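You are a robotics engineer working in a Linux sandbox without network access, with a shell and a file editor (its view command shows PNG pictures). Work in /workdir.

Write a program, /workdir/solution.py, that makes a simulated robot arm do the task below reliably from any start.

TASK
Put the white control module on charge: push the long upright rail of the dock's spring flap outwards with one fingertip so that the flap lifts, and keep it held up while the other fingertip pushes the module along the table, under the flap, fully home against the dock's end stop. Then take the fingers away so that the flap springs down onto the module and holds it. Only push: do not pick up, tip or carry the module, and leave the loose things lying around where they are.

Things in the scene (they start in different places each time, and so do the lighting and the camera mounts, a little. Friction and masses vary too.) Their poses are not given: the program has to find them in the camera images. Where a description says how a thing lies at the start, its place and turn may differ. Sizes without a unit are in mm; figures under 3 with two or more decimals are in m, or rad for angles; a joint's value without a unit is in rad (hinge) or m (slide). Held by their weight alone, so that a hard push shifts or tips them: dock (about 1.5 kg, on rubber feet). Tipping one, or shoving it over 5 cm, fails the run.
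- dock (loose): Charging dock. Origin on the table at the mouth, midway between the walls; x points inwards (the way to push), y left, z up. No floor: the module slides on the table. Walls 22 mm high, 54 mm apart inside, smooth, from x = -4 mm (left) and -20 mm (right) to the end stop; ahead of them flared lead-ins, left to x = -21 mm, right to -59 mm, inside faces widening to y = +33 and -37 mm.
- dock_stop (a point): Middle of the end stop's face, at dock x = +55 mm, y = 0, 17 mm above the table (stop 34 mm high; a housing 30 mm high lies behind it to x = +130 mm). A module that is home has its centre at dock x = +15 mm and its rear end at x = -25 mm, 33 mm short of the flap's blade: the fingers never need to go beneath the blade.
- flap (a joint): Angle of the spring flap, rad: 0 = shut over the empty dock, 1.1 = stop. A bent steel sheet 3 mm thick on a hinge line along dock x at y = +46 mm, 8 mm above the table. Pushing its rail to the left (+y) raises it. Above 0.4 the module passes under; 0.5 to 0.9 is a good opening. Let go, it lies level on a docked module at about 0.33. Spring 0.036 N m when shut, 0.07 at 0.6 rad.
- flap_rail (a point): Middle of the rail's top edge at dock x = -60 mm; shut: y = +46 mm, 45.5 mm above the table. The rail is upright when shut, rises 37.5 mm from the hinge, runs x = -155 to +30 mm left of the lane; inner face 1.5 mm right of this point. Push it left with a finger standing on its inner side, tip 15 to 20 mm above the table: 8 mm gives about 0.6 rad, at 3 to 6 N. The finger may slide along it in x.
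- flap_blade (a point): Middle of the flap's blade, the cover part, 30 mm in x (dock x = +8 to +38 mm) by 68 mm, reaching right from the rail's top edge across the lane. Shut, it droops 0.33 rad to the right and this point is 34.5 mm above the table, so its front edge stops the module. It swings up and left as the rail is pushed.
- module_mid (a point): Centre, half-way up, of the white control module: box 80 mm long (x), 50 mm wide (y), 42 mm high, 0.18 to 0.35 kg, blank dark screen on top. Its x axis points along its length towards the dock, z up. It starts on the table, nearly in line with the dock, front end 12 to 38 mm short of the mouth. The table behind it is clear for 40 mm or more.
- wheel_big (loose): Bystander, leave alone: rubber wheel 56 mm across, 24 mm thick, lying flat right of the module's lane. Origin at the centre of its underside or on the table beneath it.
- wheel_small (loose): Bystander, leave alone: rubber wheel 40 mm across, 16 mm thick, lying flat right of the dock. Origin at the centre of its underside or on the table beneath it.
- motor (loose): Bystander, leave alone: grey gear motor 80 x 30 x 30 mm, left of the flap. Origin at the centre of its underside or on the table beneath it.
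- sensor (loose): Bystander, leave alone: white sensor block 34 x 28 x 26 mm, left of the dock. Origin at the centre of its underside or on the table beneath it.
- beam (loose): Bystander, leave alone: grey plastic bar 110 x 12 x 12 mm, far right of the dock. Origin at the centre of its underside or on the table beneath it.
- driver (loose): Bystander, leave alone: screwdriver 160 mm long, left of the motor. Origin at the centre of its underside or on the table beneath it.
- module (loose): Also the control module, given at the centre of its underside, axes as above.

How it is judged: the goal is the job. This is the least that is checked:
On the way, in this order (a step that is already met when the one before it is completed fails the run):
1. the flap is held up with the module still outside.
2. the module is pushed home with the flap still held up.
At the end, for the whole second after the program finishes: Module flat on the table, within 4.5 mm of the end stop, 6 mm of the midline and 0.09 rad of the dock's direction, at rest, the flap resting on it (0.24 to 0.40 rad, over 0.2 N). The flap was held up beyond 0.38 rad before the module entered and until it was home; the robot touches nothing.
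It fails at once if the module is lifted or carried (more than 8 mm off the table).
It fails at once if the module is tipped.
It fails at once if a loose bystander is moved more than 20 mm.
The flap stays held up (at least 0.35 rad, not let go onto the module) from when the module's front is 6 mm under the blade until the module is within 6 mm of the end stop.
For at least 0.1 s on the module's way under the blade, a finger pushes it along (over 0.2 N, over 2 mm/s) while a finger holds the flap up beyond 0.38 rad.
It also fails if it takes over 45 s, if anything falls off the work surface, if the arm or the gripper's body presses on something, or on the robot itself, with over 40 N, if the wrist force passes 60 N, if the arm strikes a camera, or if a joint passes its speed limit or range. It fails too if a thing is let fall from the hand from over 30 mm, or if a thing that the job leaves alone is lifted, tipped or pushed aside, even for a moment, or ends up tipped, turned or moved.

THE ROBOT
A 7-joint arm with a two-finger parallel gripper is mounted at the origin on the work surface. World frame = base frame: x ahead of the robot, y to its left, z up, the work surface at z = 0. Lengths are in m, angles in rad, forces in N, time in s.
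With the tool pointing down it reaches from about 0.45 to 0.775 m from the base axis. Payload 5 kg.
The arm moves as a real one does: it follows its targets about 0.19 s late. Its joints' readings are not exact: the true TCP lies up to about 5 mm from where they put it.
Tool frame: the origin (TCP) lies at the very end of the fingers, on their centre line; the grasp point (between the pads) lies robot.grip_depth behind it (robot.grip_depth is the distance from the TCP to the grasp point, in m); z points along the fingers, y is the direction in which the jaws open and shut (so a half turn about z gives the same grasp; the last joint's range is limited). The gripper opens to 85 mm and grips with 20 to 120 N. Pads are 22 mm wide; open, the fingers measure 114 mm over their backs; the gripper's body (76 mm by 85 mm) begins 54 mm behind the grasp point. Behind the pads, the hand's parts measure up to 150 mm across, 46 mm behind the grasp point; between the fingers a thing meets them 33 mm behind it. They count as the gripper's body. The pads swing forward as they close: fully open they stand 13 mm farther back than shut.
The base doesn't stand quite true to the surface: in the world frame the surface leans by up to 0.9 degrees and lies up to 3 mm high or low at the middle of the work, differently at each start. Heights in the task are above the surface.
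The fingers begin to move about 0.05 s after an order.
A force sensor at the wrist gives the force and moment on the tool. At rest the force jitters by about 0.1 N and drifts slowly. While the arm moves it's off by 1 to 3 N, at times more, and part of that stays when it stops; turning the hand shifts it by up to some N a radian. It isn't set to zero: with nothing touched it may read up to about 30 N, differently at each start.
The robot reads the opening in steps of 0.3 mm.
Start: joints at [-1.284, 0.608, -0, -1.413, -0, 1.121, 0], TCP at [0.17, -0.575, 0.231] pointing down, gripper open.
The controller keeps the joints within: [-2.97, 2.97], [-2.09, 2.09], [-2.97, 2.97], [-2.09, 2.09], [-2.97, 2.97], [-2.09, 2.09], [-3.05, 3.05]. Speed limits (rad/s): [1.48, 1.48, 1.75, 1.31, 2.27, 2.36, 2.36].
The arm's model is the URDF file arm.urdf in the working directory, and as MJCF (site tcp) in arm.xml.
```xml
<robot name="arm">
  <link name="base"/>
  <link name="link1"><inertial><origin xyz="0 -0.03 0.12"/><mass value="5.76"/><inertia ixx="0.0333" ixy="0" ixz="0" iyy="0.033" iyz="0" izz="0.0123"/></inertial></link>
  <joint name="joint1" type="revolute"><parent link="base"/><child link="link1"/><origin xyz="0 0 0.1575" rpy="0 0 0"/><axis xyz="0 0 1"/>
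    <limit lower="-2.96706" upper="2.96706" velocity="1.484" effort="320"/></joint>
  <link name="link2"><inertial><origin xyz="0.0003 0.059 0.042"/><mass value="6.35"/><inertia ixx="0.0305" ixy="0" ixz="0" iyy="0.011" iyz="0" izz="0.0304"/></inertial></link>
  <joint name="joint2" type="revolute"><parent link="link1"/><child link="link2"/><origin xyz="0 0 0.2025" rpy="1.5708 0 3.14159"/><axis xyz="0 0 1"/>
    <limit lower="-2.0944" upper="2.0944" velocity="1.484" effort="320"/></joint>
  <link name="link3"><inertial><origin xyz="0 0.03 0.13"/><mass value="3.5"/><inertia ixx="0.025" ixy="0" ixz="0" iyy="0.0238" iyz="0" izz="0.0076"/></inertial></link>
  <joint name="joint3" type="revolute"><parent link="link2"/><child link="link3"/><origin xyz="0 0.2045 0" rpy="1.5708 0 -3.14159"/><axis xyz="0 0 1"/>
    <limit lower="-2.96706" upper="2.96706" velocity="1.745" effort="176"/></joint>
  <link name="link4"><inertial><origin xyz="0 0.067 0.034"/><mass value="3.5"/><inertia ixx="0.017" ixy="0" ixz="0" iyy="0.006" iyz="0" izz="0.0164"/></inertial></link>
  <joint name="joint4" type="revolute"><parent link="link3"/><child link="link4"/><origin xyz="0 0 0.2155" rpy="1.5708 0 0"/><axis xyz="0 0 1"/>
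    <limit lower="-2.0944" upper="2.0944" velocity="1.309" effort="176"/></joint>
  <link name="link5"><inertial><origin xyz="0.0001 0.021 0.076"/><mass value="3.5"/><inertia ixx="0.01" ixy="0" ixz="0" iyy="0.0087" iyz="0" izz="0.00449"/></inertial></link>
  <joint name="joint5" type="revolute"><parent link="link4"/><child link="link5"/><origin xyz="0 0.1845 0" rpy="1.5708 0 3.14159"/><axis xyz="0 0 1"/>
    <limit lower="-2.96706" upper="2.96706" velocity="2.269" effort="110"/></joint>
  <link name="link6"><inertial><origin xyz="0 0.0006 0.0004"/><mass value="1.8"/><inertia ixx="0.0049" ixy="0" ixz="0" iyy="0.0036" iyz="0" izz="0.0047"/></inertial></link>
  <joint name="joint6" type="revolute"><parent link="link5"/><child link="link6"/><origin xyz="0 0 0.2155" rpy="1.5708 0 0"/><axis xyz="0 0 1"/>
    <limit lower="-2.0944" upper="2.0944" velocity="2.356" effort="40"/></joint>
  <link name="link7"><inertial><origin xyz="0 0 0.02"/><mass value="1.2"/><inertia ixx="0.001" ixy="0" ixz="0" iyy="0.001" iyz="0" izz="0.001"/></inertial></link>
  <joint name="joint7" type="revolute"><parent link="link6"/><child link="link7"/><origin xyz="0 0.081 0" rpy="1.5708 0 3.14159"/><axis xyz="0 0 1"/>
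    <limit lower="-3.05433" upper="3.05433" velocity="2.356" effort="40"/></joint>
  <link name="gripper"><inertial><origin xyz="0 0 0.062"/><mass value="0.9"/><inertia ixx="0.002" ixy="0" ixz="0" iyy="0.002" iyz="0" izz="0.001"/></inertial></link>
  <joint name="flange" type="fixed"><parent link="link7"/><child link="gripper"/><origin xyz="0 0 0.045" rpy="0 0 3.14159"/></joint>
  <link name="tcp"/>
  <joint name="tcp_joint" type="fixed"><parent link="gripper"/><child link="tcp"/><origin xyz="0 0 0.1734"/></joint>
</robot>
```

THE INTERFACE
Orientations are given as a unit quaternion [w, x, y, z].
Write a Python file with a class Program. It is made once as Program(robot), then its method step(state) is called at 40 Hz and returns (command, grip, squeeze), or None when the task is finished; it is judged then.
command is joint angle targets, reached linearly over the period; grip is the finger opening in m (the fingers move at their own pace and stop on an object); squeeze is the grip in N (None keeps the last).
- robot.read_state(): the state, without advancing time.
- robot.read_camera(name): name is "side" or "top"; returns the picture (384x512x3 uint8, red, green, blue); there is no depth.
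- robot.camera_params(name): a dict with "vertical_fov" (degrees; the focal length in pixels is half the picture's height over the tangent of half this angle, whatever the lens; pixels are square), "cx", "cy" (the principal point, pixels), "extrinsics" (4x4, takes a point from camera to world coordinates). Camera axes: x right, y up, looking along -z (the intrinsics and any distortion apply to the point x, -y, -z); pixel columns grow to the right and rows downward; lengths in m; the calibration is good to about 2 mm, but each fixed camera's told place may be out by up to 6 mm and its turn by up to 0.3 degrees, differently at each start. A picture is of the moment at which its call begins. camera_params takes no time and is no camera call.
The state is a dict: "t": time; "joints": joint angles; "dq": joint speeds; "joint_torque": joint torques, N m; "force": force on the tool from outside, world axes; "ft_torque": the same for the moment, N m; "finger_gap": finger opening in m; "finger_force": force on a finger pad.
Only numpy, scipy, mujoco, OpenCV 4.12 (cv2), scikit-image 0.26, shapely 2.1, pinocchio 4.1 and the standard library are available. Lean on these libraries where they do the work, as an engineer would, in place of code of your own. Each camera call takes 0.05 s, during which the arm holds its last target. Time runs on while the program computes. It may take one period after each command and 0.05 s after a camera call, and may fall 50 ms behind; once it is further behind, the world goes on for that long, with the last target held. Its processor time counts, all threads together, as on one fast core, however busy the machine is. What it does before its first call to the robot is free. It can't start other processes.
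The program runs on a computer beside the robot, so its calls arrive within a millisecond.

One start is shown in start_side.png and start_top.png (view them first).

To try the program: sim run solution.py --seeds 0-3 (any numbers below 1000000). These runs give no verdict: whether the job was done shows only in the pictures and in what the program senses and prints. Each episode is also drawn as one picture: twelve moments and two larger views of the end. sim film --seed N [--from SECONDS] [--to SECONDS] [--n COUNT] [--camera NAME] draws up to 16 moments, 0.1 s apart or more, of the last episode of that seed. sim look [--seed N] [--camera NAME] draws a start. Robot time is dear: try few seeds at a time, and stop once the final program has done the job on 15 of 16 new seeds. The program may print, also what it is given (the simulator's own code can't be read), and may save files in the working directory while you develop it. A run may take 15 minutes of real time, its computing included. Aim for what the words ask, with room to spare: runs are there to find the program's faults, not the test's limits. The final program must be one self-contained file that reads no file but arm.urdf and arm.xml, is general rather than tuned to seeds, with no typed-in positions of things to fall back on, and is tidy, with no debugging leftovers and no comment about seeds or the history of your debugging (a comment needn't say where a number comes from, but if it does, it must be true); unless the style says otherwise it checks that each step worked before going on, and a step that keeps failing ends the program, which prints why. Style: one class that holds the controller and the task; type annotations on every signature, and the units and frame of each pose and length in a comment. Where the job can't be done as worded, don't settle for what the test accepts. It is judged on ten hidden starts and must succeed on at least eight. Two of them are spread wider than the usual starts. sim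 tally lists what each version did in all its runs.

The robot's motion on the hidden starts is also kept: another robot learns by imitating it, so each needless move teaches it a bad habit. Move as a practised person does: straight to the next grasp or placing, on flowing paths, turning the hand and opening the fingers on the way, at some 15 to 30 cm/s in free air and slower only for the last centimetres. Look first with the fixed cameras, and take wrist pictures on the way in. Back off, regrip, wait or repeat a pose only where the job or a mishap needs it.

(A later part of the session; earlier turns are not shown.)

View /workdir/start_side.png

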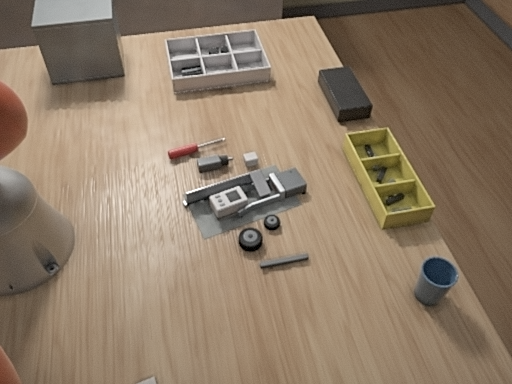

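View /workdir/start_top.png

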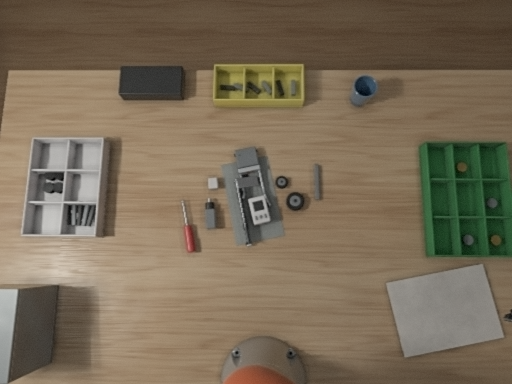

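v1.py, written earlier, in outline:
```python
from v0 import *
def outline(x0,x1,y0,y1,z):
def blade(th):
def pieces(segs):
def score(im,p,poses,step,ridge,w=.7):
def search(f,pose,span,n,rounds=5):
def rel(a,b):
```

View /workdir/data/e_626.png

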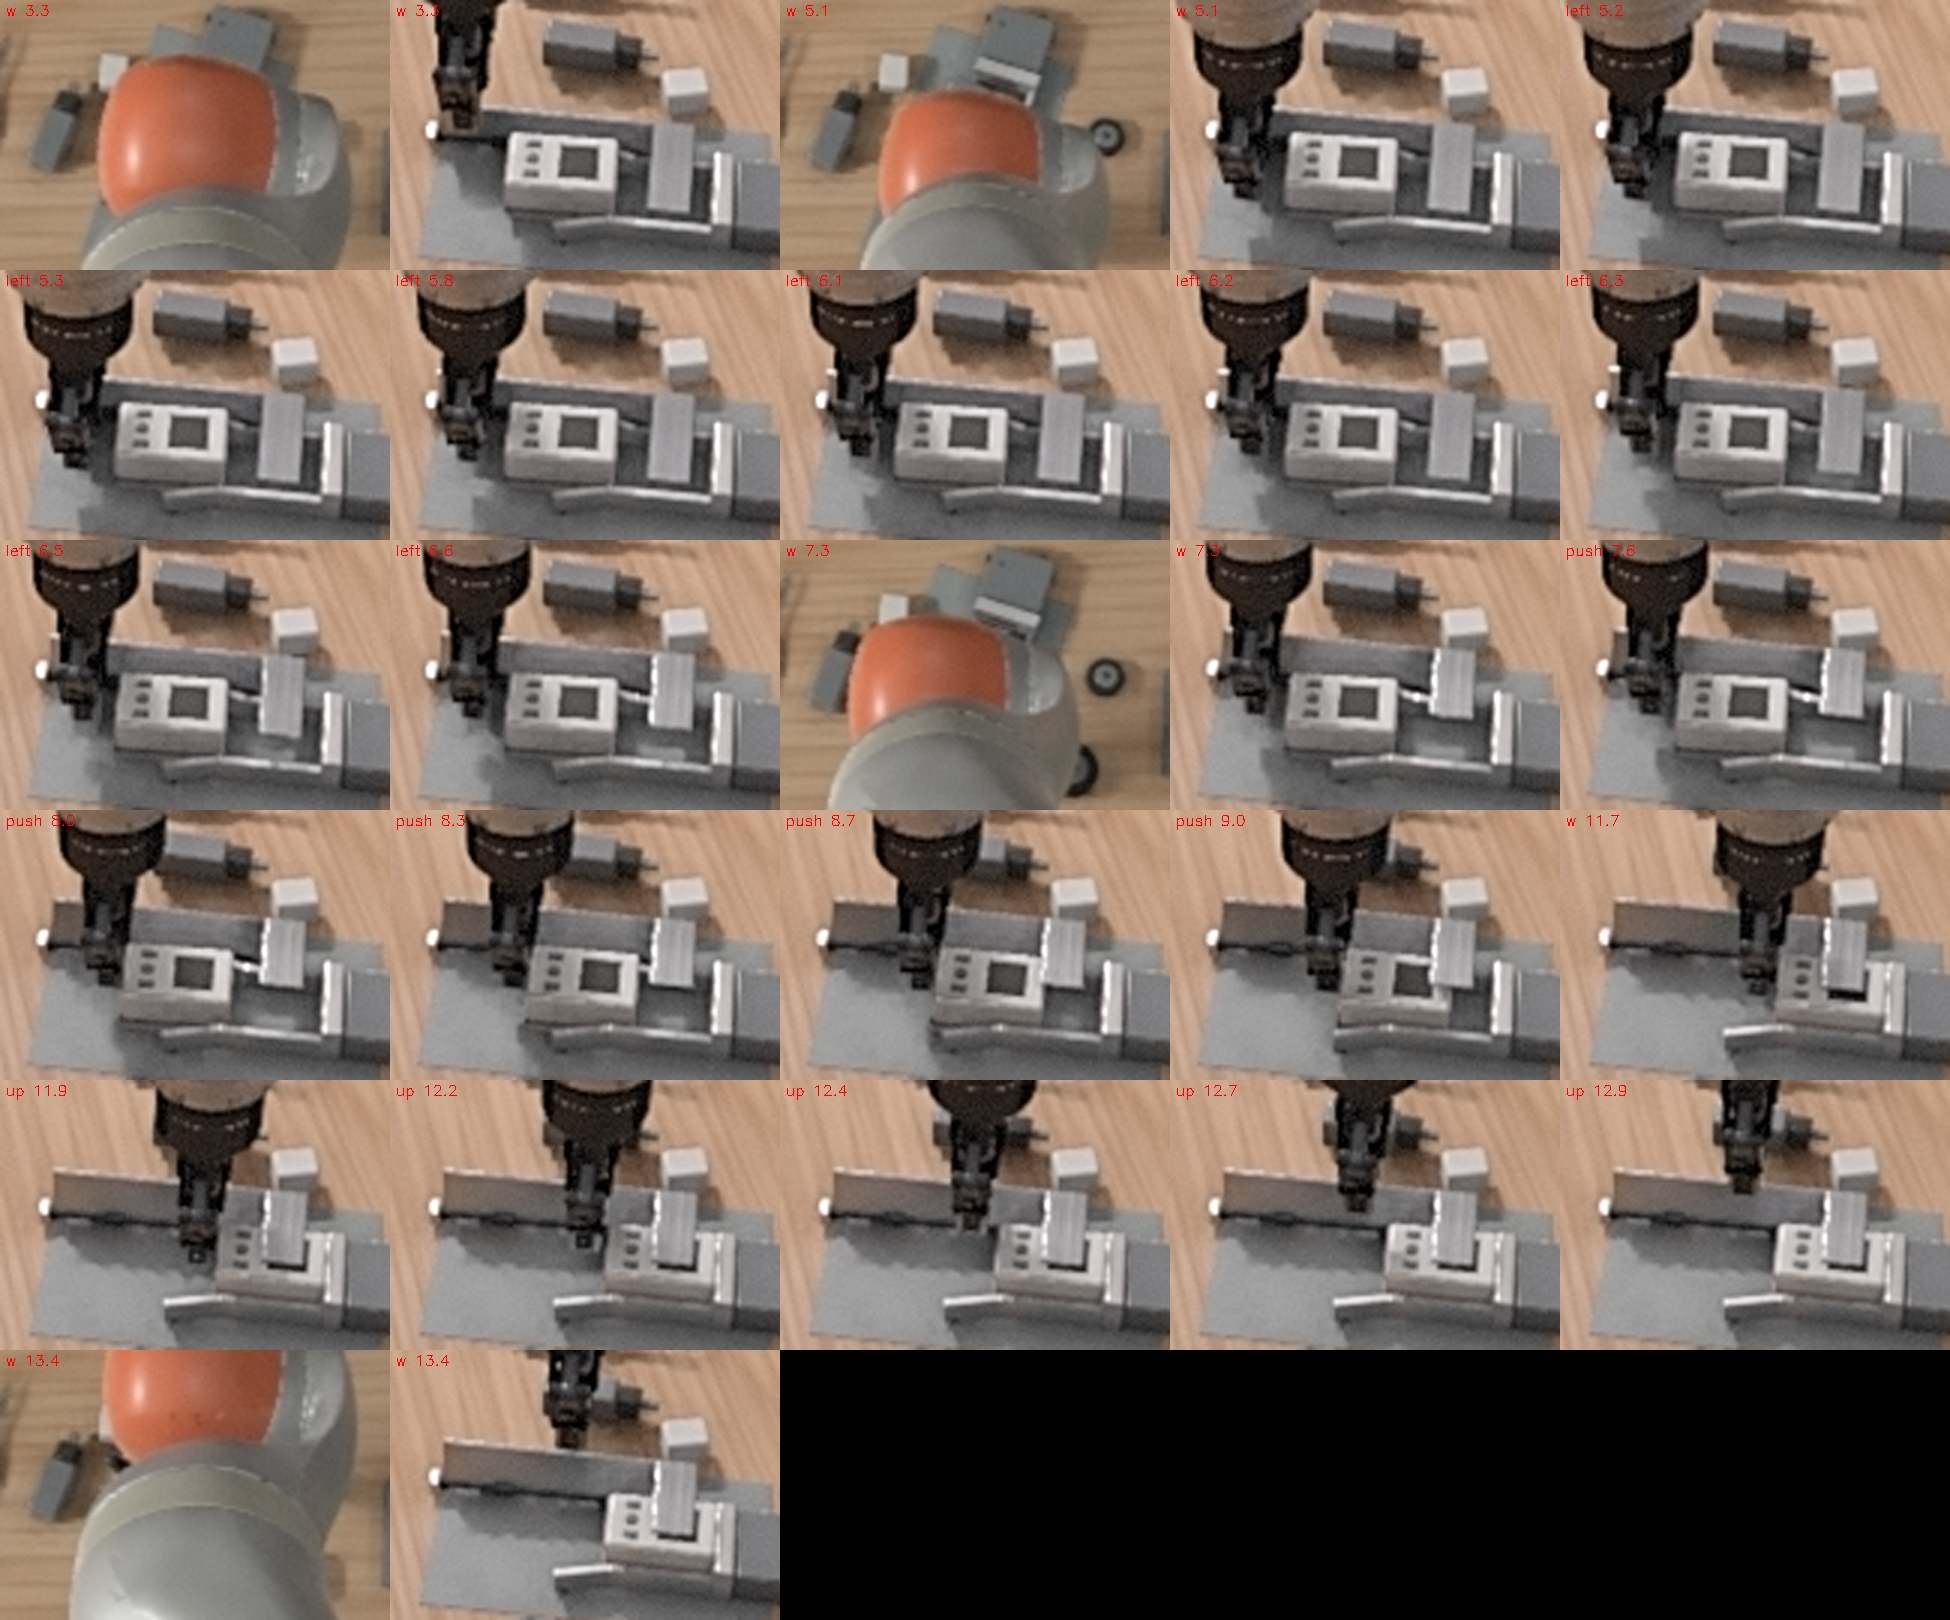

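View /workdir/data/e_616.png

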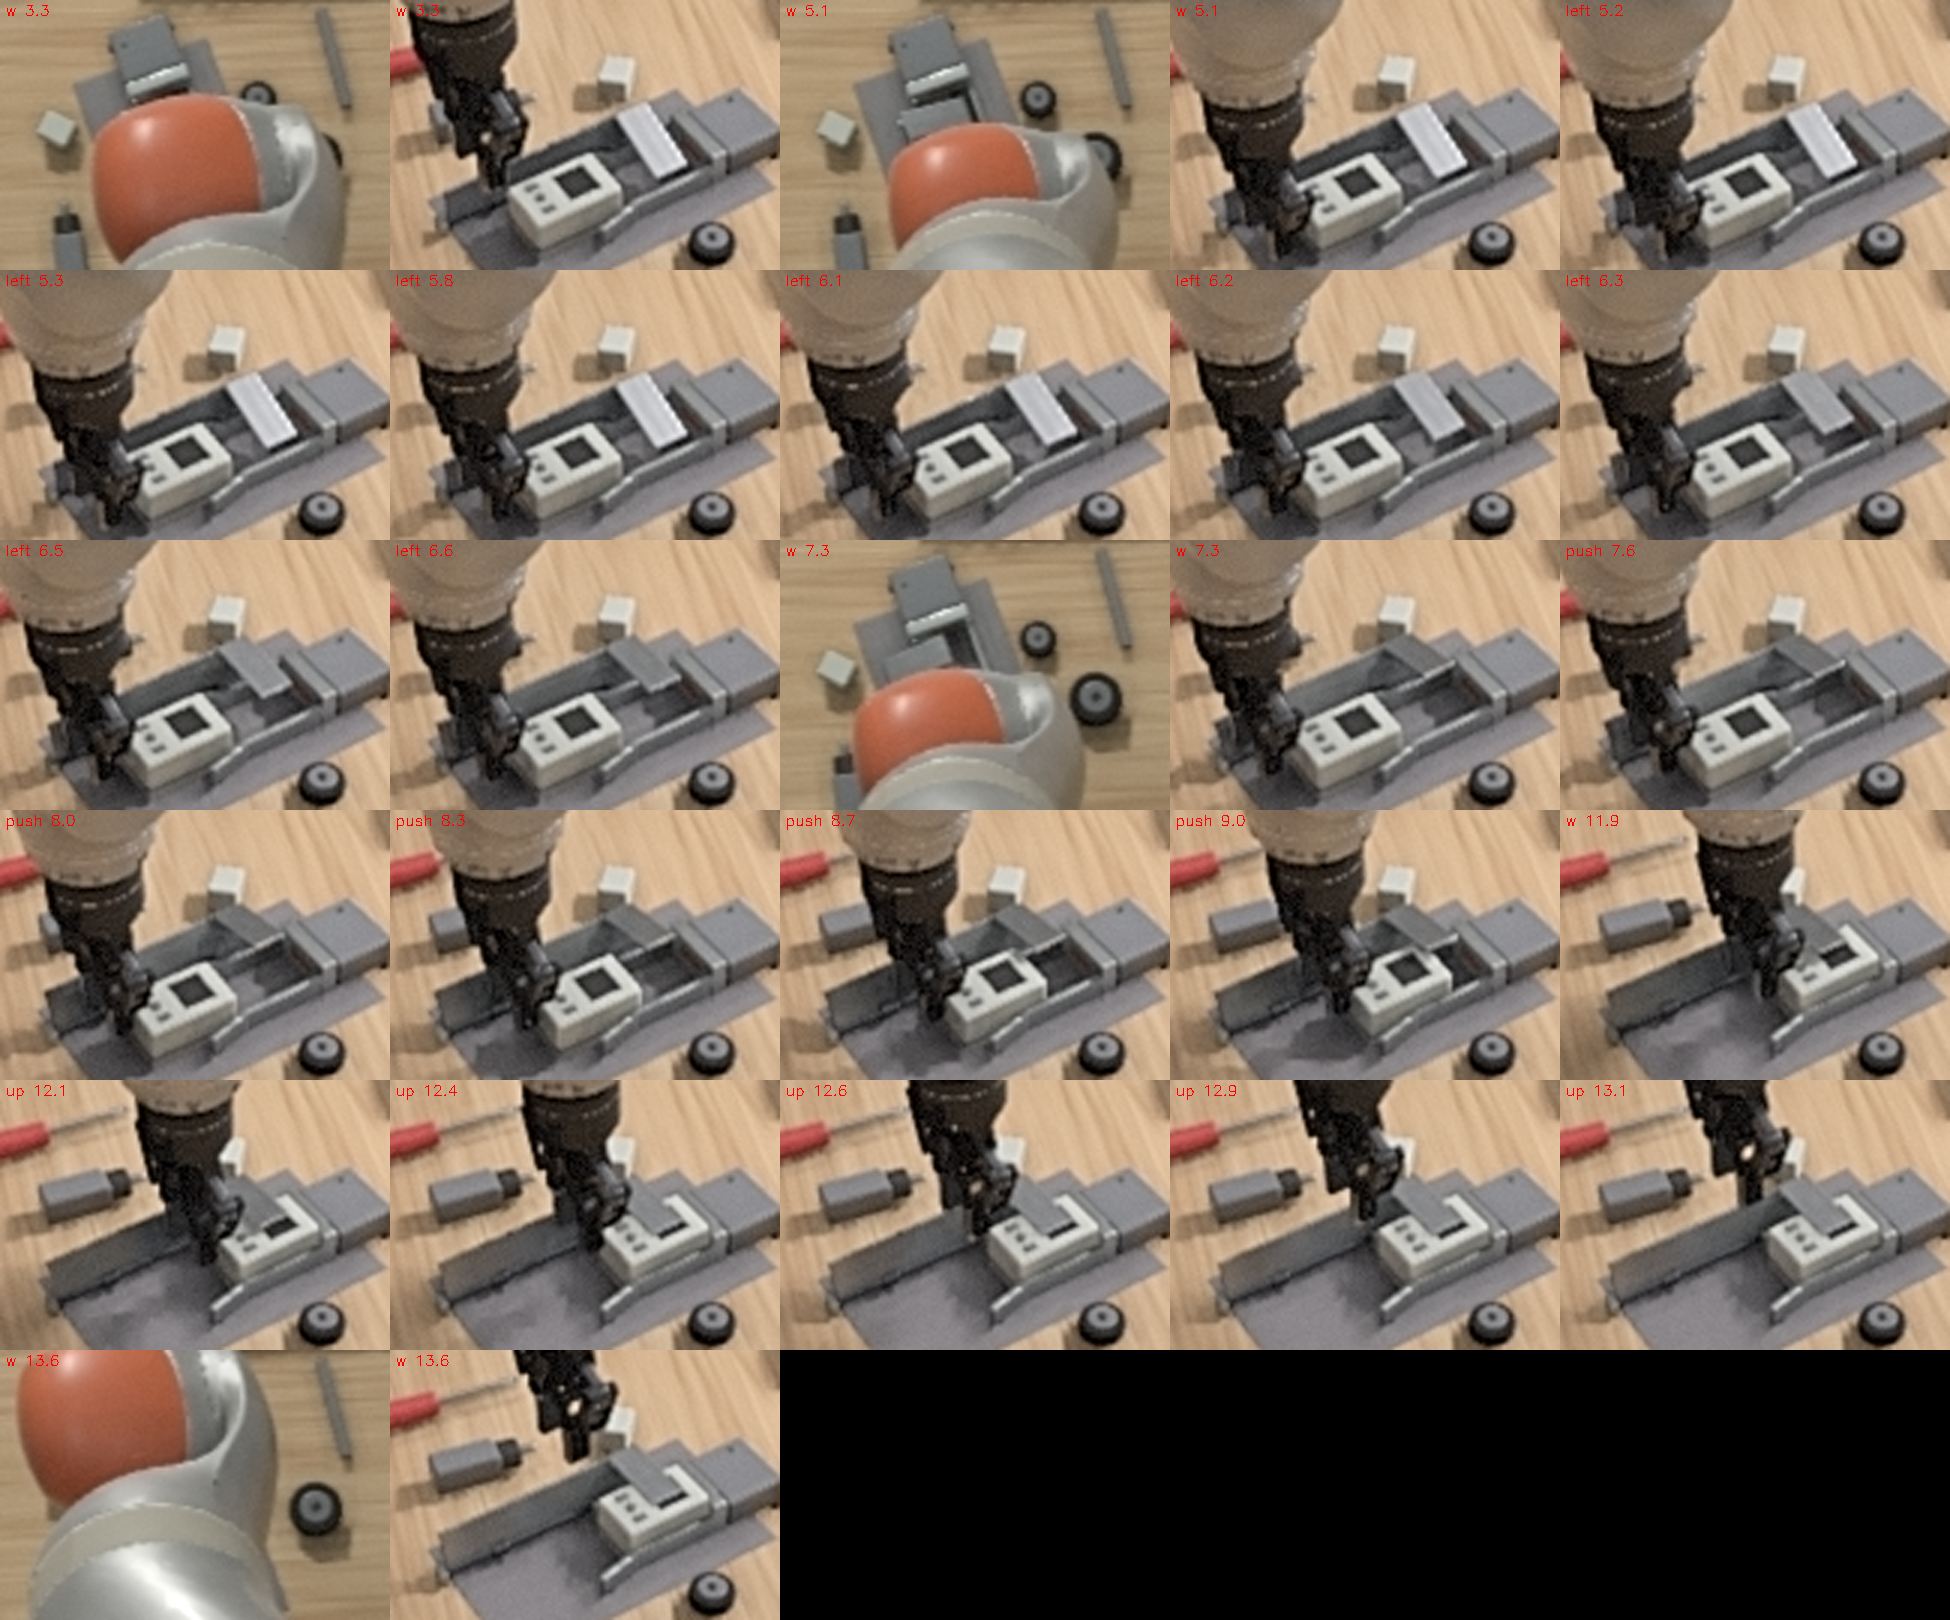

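```bash
cd /workdir; cat > an2.py <<'E'
from v1 import *
import sys
np.set_printoptions(precision=2,suppress=True,linewidth=200)
for f in sys.argv[1:]:
    e=pickle.load(open(f,'rb'));pose=e['pose'];sp=e['R']['side'][1];p=e['D']['side_p']
    print(e['R']['side'][1]-e['R']['top'][1])
    for n,im,st,(P,R),ph in e['pics']:
        if n=='top':continue
        im=cv2.GaussianBlur(im.astype('f4'),(0,0),.5)
        A=np.arange(-.04,1.12,.02)
        s=np.array([score(im,p,sp,pieces(blade(a)),E0)[0] for a in A])
        s2=np.array([score(im,p,sp,pieces(blade(a)[2:]),E0)[0] for a in A])
        print(ph,place((0,0,-pose[2]),P-[*pose[:2],0])*1e3,round(st['finger_force'],2),A[s.argmax()].round(2),s.max().round(),s[abs(A-A[s.argmax()])>.12].max().round(),A[s2.argmax()].round(2))
    m,s=search(lambda G:score(im,p,G,pieces(MOD),E0),np.r_[place(sp,np.array([.015,0,0]))[:2],sp[2]],(.012,.006,.1),(13,7,7));print(rel(sp,m)*1e3,s)
    k,s=search(lambda G:score(im,p,G,pieces(STEP[:7]),pieces(RIDGE[1:])),sp,(.004,.004,.03),(5,5,5));print(rel(sp,k)*1e3,s)
E
python an2.py data/e_626.pkl data/e_616.pkl
```

```text
[-0.01 -0.   -0.01]
w [-122.1    -0.08  100.01] 0.0 0.0 47.0 39.0 0.0
w [-122.13   -0.01   22.05] 0.0 0.0 48.0 39.0 0.0
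left [-122.13   -0.01   22.02] 0.0 0.0 47.0 40.0 0.0
left [-122.05    0.46   22.  ] 0.0 0.0 47.0 39.0 0.0
left [-121.81    1.98   22.  ] 0.0 0.0 47.0 39.0 0.0
left [-121.5    3.9   22. ] 0.0 0.0 47.0 39.0 0.0
left [-121.17    5.95   22.  ] 0.0 0.0 47.0 39.0 0.0
left [-120.84    8.02   22.01] 0.0 0.0 47.0 39.0 0.0
left [-120.51   10.09   22.  ] 0.0 0.0 47.0 39.0 0.0
left [-120.17   12.18   22.  ] 0.0 0.0 47.0 40.0 0.0
left [-119.89   14.18   21.99] 0.7 0.04 46.0 38.0 0.04
left [-119.62   16.17   21.96] 1.15 0.12 45.0 38.0 0.12
left [-119.3    18.23   21.96] 1.23 0.22 48.0 42.0 0.22
left [-118.95   20.29   21.95] 1.3 0.3 52.0 45.0 0.3
w [-118.14   24.74   21.99] 1.59 0.42 54.0 46.0 0.42
push [-114.35   24.78   21.97] 1.65 0.44 55.0 45.0 0.44
push [-102.69   24.77   21.96] 2.0 0.44 55.0 46.0 0.44
push [-90.43  24.77  21.97] 2.08 0.44 56.0 45.0 0.44
push [-78.14  24.76  21.97] 2.07 0.44 50.0 45.0 0.44
push [-65.87  24.77  21.97] 2.08 0.44 52.0 44.0 0.44
w [-34.99  24.79  22.07] 1.42 0.4 47.0 45.0 0.4
up [-35.89  24.58  25.03] 1.08 0.36 43.0 42.0 0.28
up [-38.55  23.98  41.98] 0.0 0.36 43.0 42.0 0.28
up [-41.8   22.97  62.14] 0.0 0.36 44.0 42.0 0.28
up [-45.12  21.93  82.54] 0.0 0.36 44.0 42.0 0.28
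up [-48.46  20.88 102.95] 0.0 0.36 43.0 41.0 0.28
w [-51.26  20.01 119.87] 0.0 0.36 43.0 42.0 0.28
[16.69  1.56 18.75] 84.657074
[ 1.61  1.4  -9.38] 116.041504
[ 0.   -0.02 -0.02]
w [-134.56   -0.11  100.01] 0.0 0.02 62.0 47.0 0.02
w [-134.57   -0.     22.05] 0.0 0.02 62.0 47.0 0.02
left [-134.56    0.     22.02] 0.0 0.02 62.0 47.0 0.02
left [-134.48    0.46   22.01] 0.0 0.02 62.0 47.0 0.02
left [-134.25    1.98   22.  ] 0.0 0.02 62.0 47.0 0.02
left [-133.94    3.91   22.  ] 0.0 0.02 62.0 47.0 0.02
left [-133.62    5.95   22.  ] 0.0 0.02 62.0 47.0 0.02
left [-133.28    8.02   22.  ] 0.0 0.02 62.0 47.0 0.02
left [-132.94   10.08   22.  ] 0.0 0.02 62.0 47.0 0.0
left [-132.66   12.07   22.  ] 0.94 0.06 58.0 44.0 0.04
left [-132.36   14.12   21.99] 1.07 0.14 54.0 41.0 0.12
left [-132.02   16.2    21.98] 1.14 0.22 48.0 35.0 0.2
left [-131.66   18.26   21.99] 1.2 0.3 42.0 30.0 0.28
left [-131.32   20.33   22.  ] 1.36 0.38 38.0 26.0 0.36
w [-130.57   24.77   22.01] 1.53 0.56 38.0 28.0 0.54
push [-125.96   24.81   22.01] 1.57 0.56 38.0 27.0 0.56
push [-112.05   24.81   21.98] 1.97 0.54 37.0 30.0 0.54
push [-97.36  24.8   21.96] 1.88 0.52 35.0 27.0 0.52
push [-82.68  24.8   21.96] 1.87 0.52 37.0 29.0 0.52
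push [-67.98  24.79  21.96] 1.84 0.52 34.0 32.0 0.5
w [-32.56  24.78  22.11] 1.47 0.46 32.0 30.0 0.24
up [-33.46  24.63  25.07] 1.14 0.42 35.0 32.0 0.24
up [-36.16  23.97  41.97] 0.0 0.26 35.0 25.0 0.24
up [-39.39  22.95  62.14] 0.0 0.26 35.0 25.0 0.24
up [-42.72  21.9   82.54] 0.0 0.24 37.0 34.0 0.24
up [-46.06  20.85 102.95] 0.0 0.32 38.0 32.0 0.24
w [-48.87  20.01 119.87] 0.0 0.32 38.0 32.0 0.24
[15.06 -2.89 27.08] 89.57207
[-8.42 -2.46 15.94] 110.53223
```

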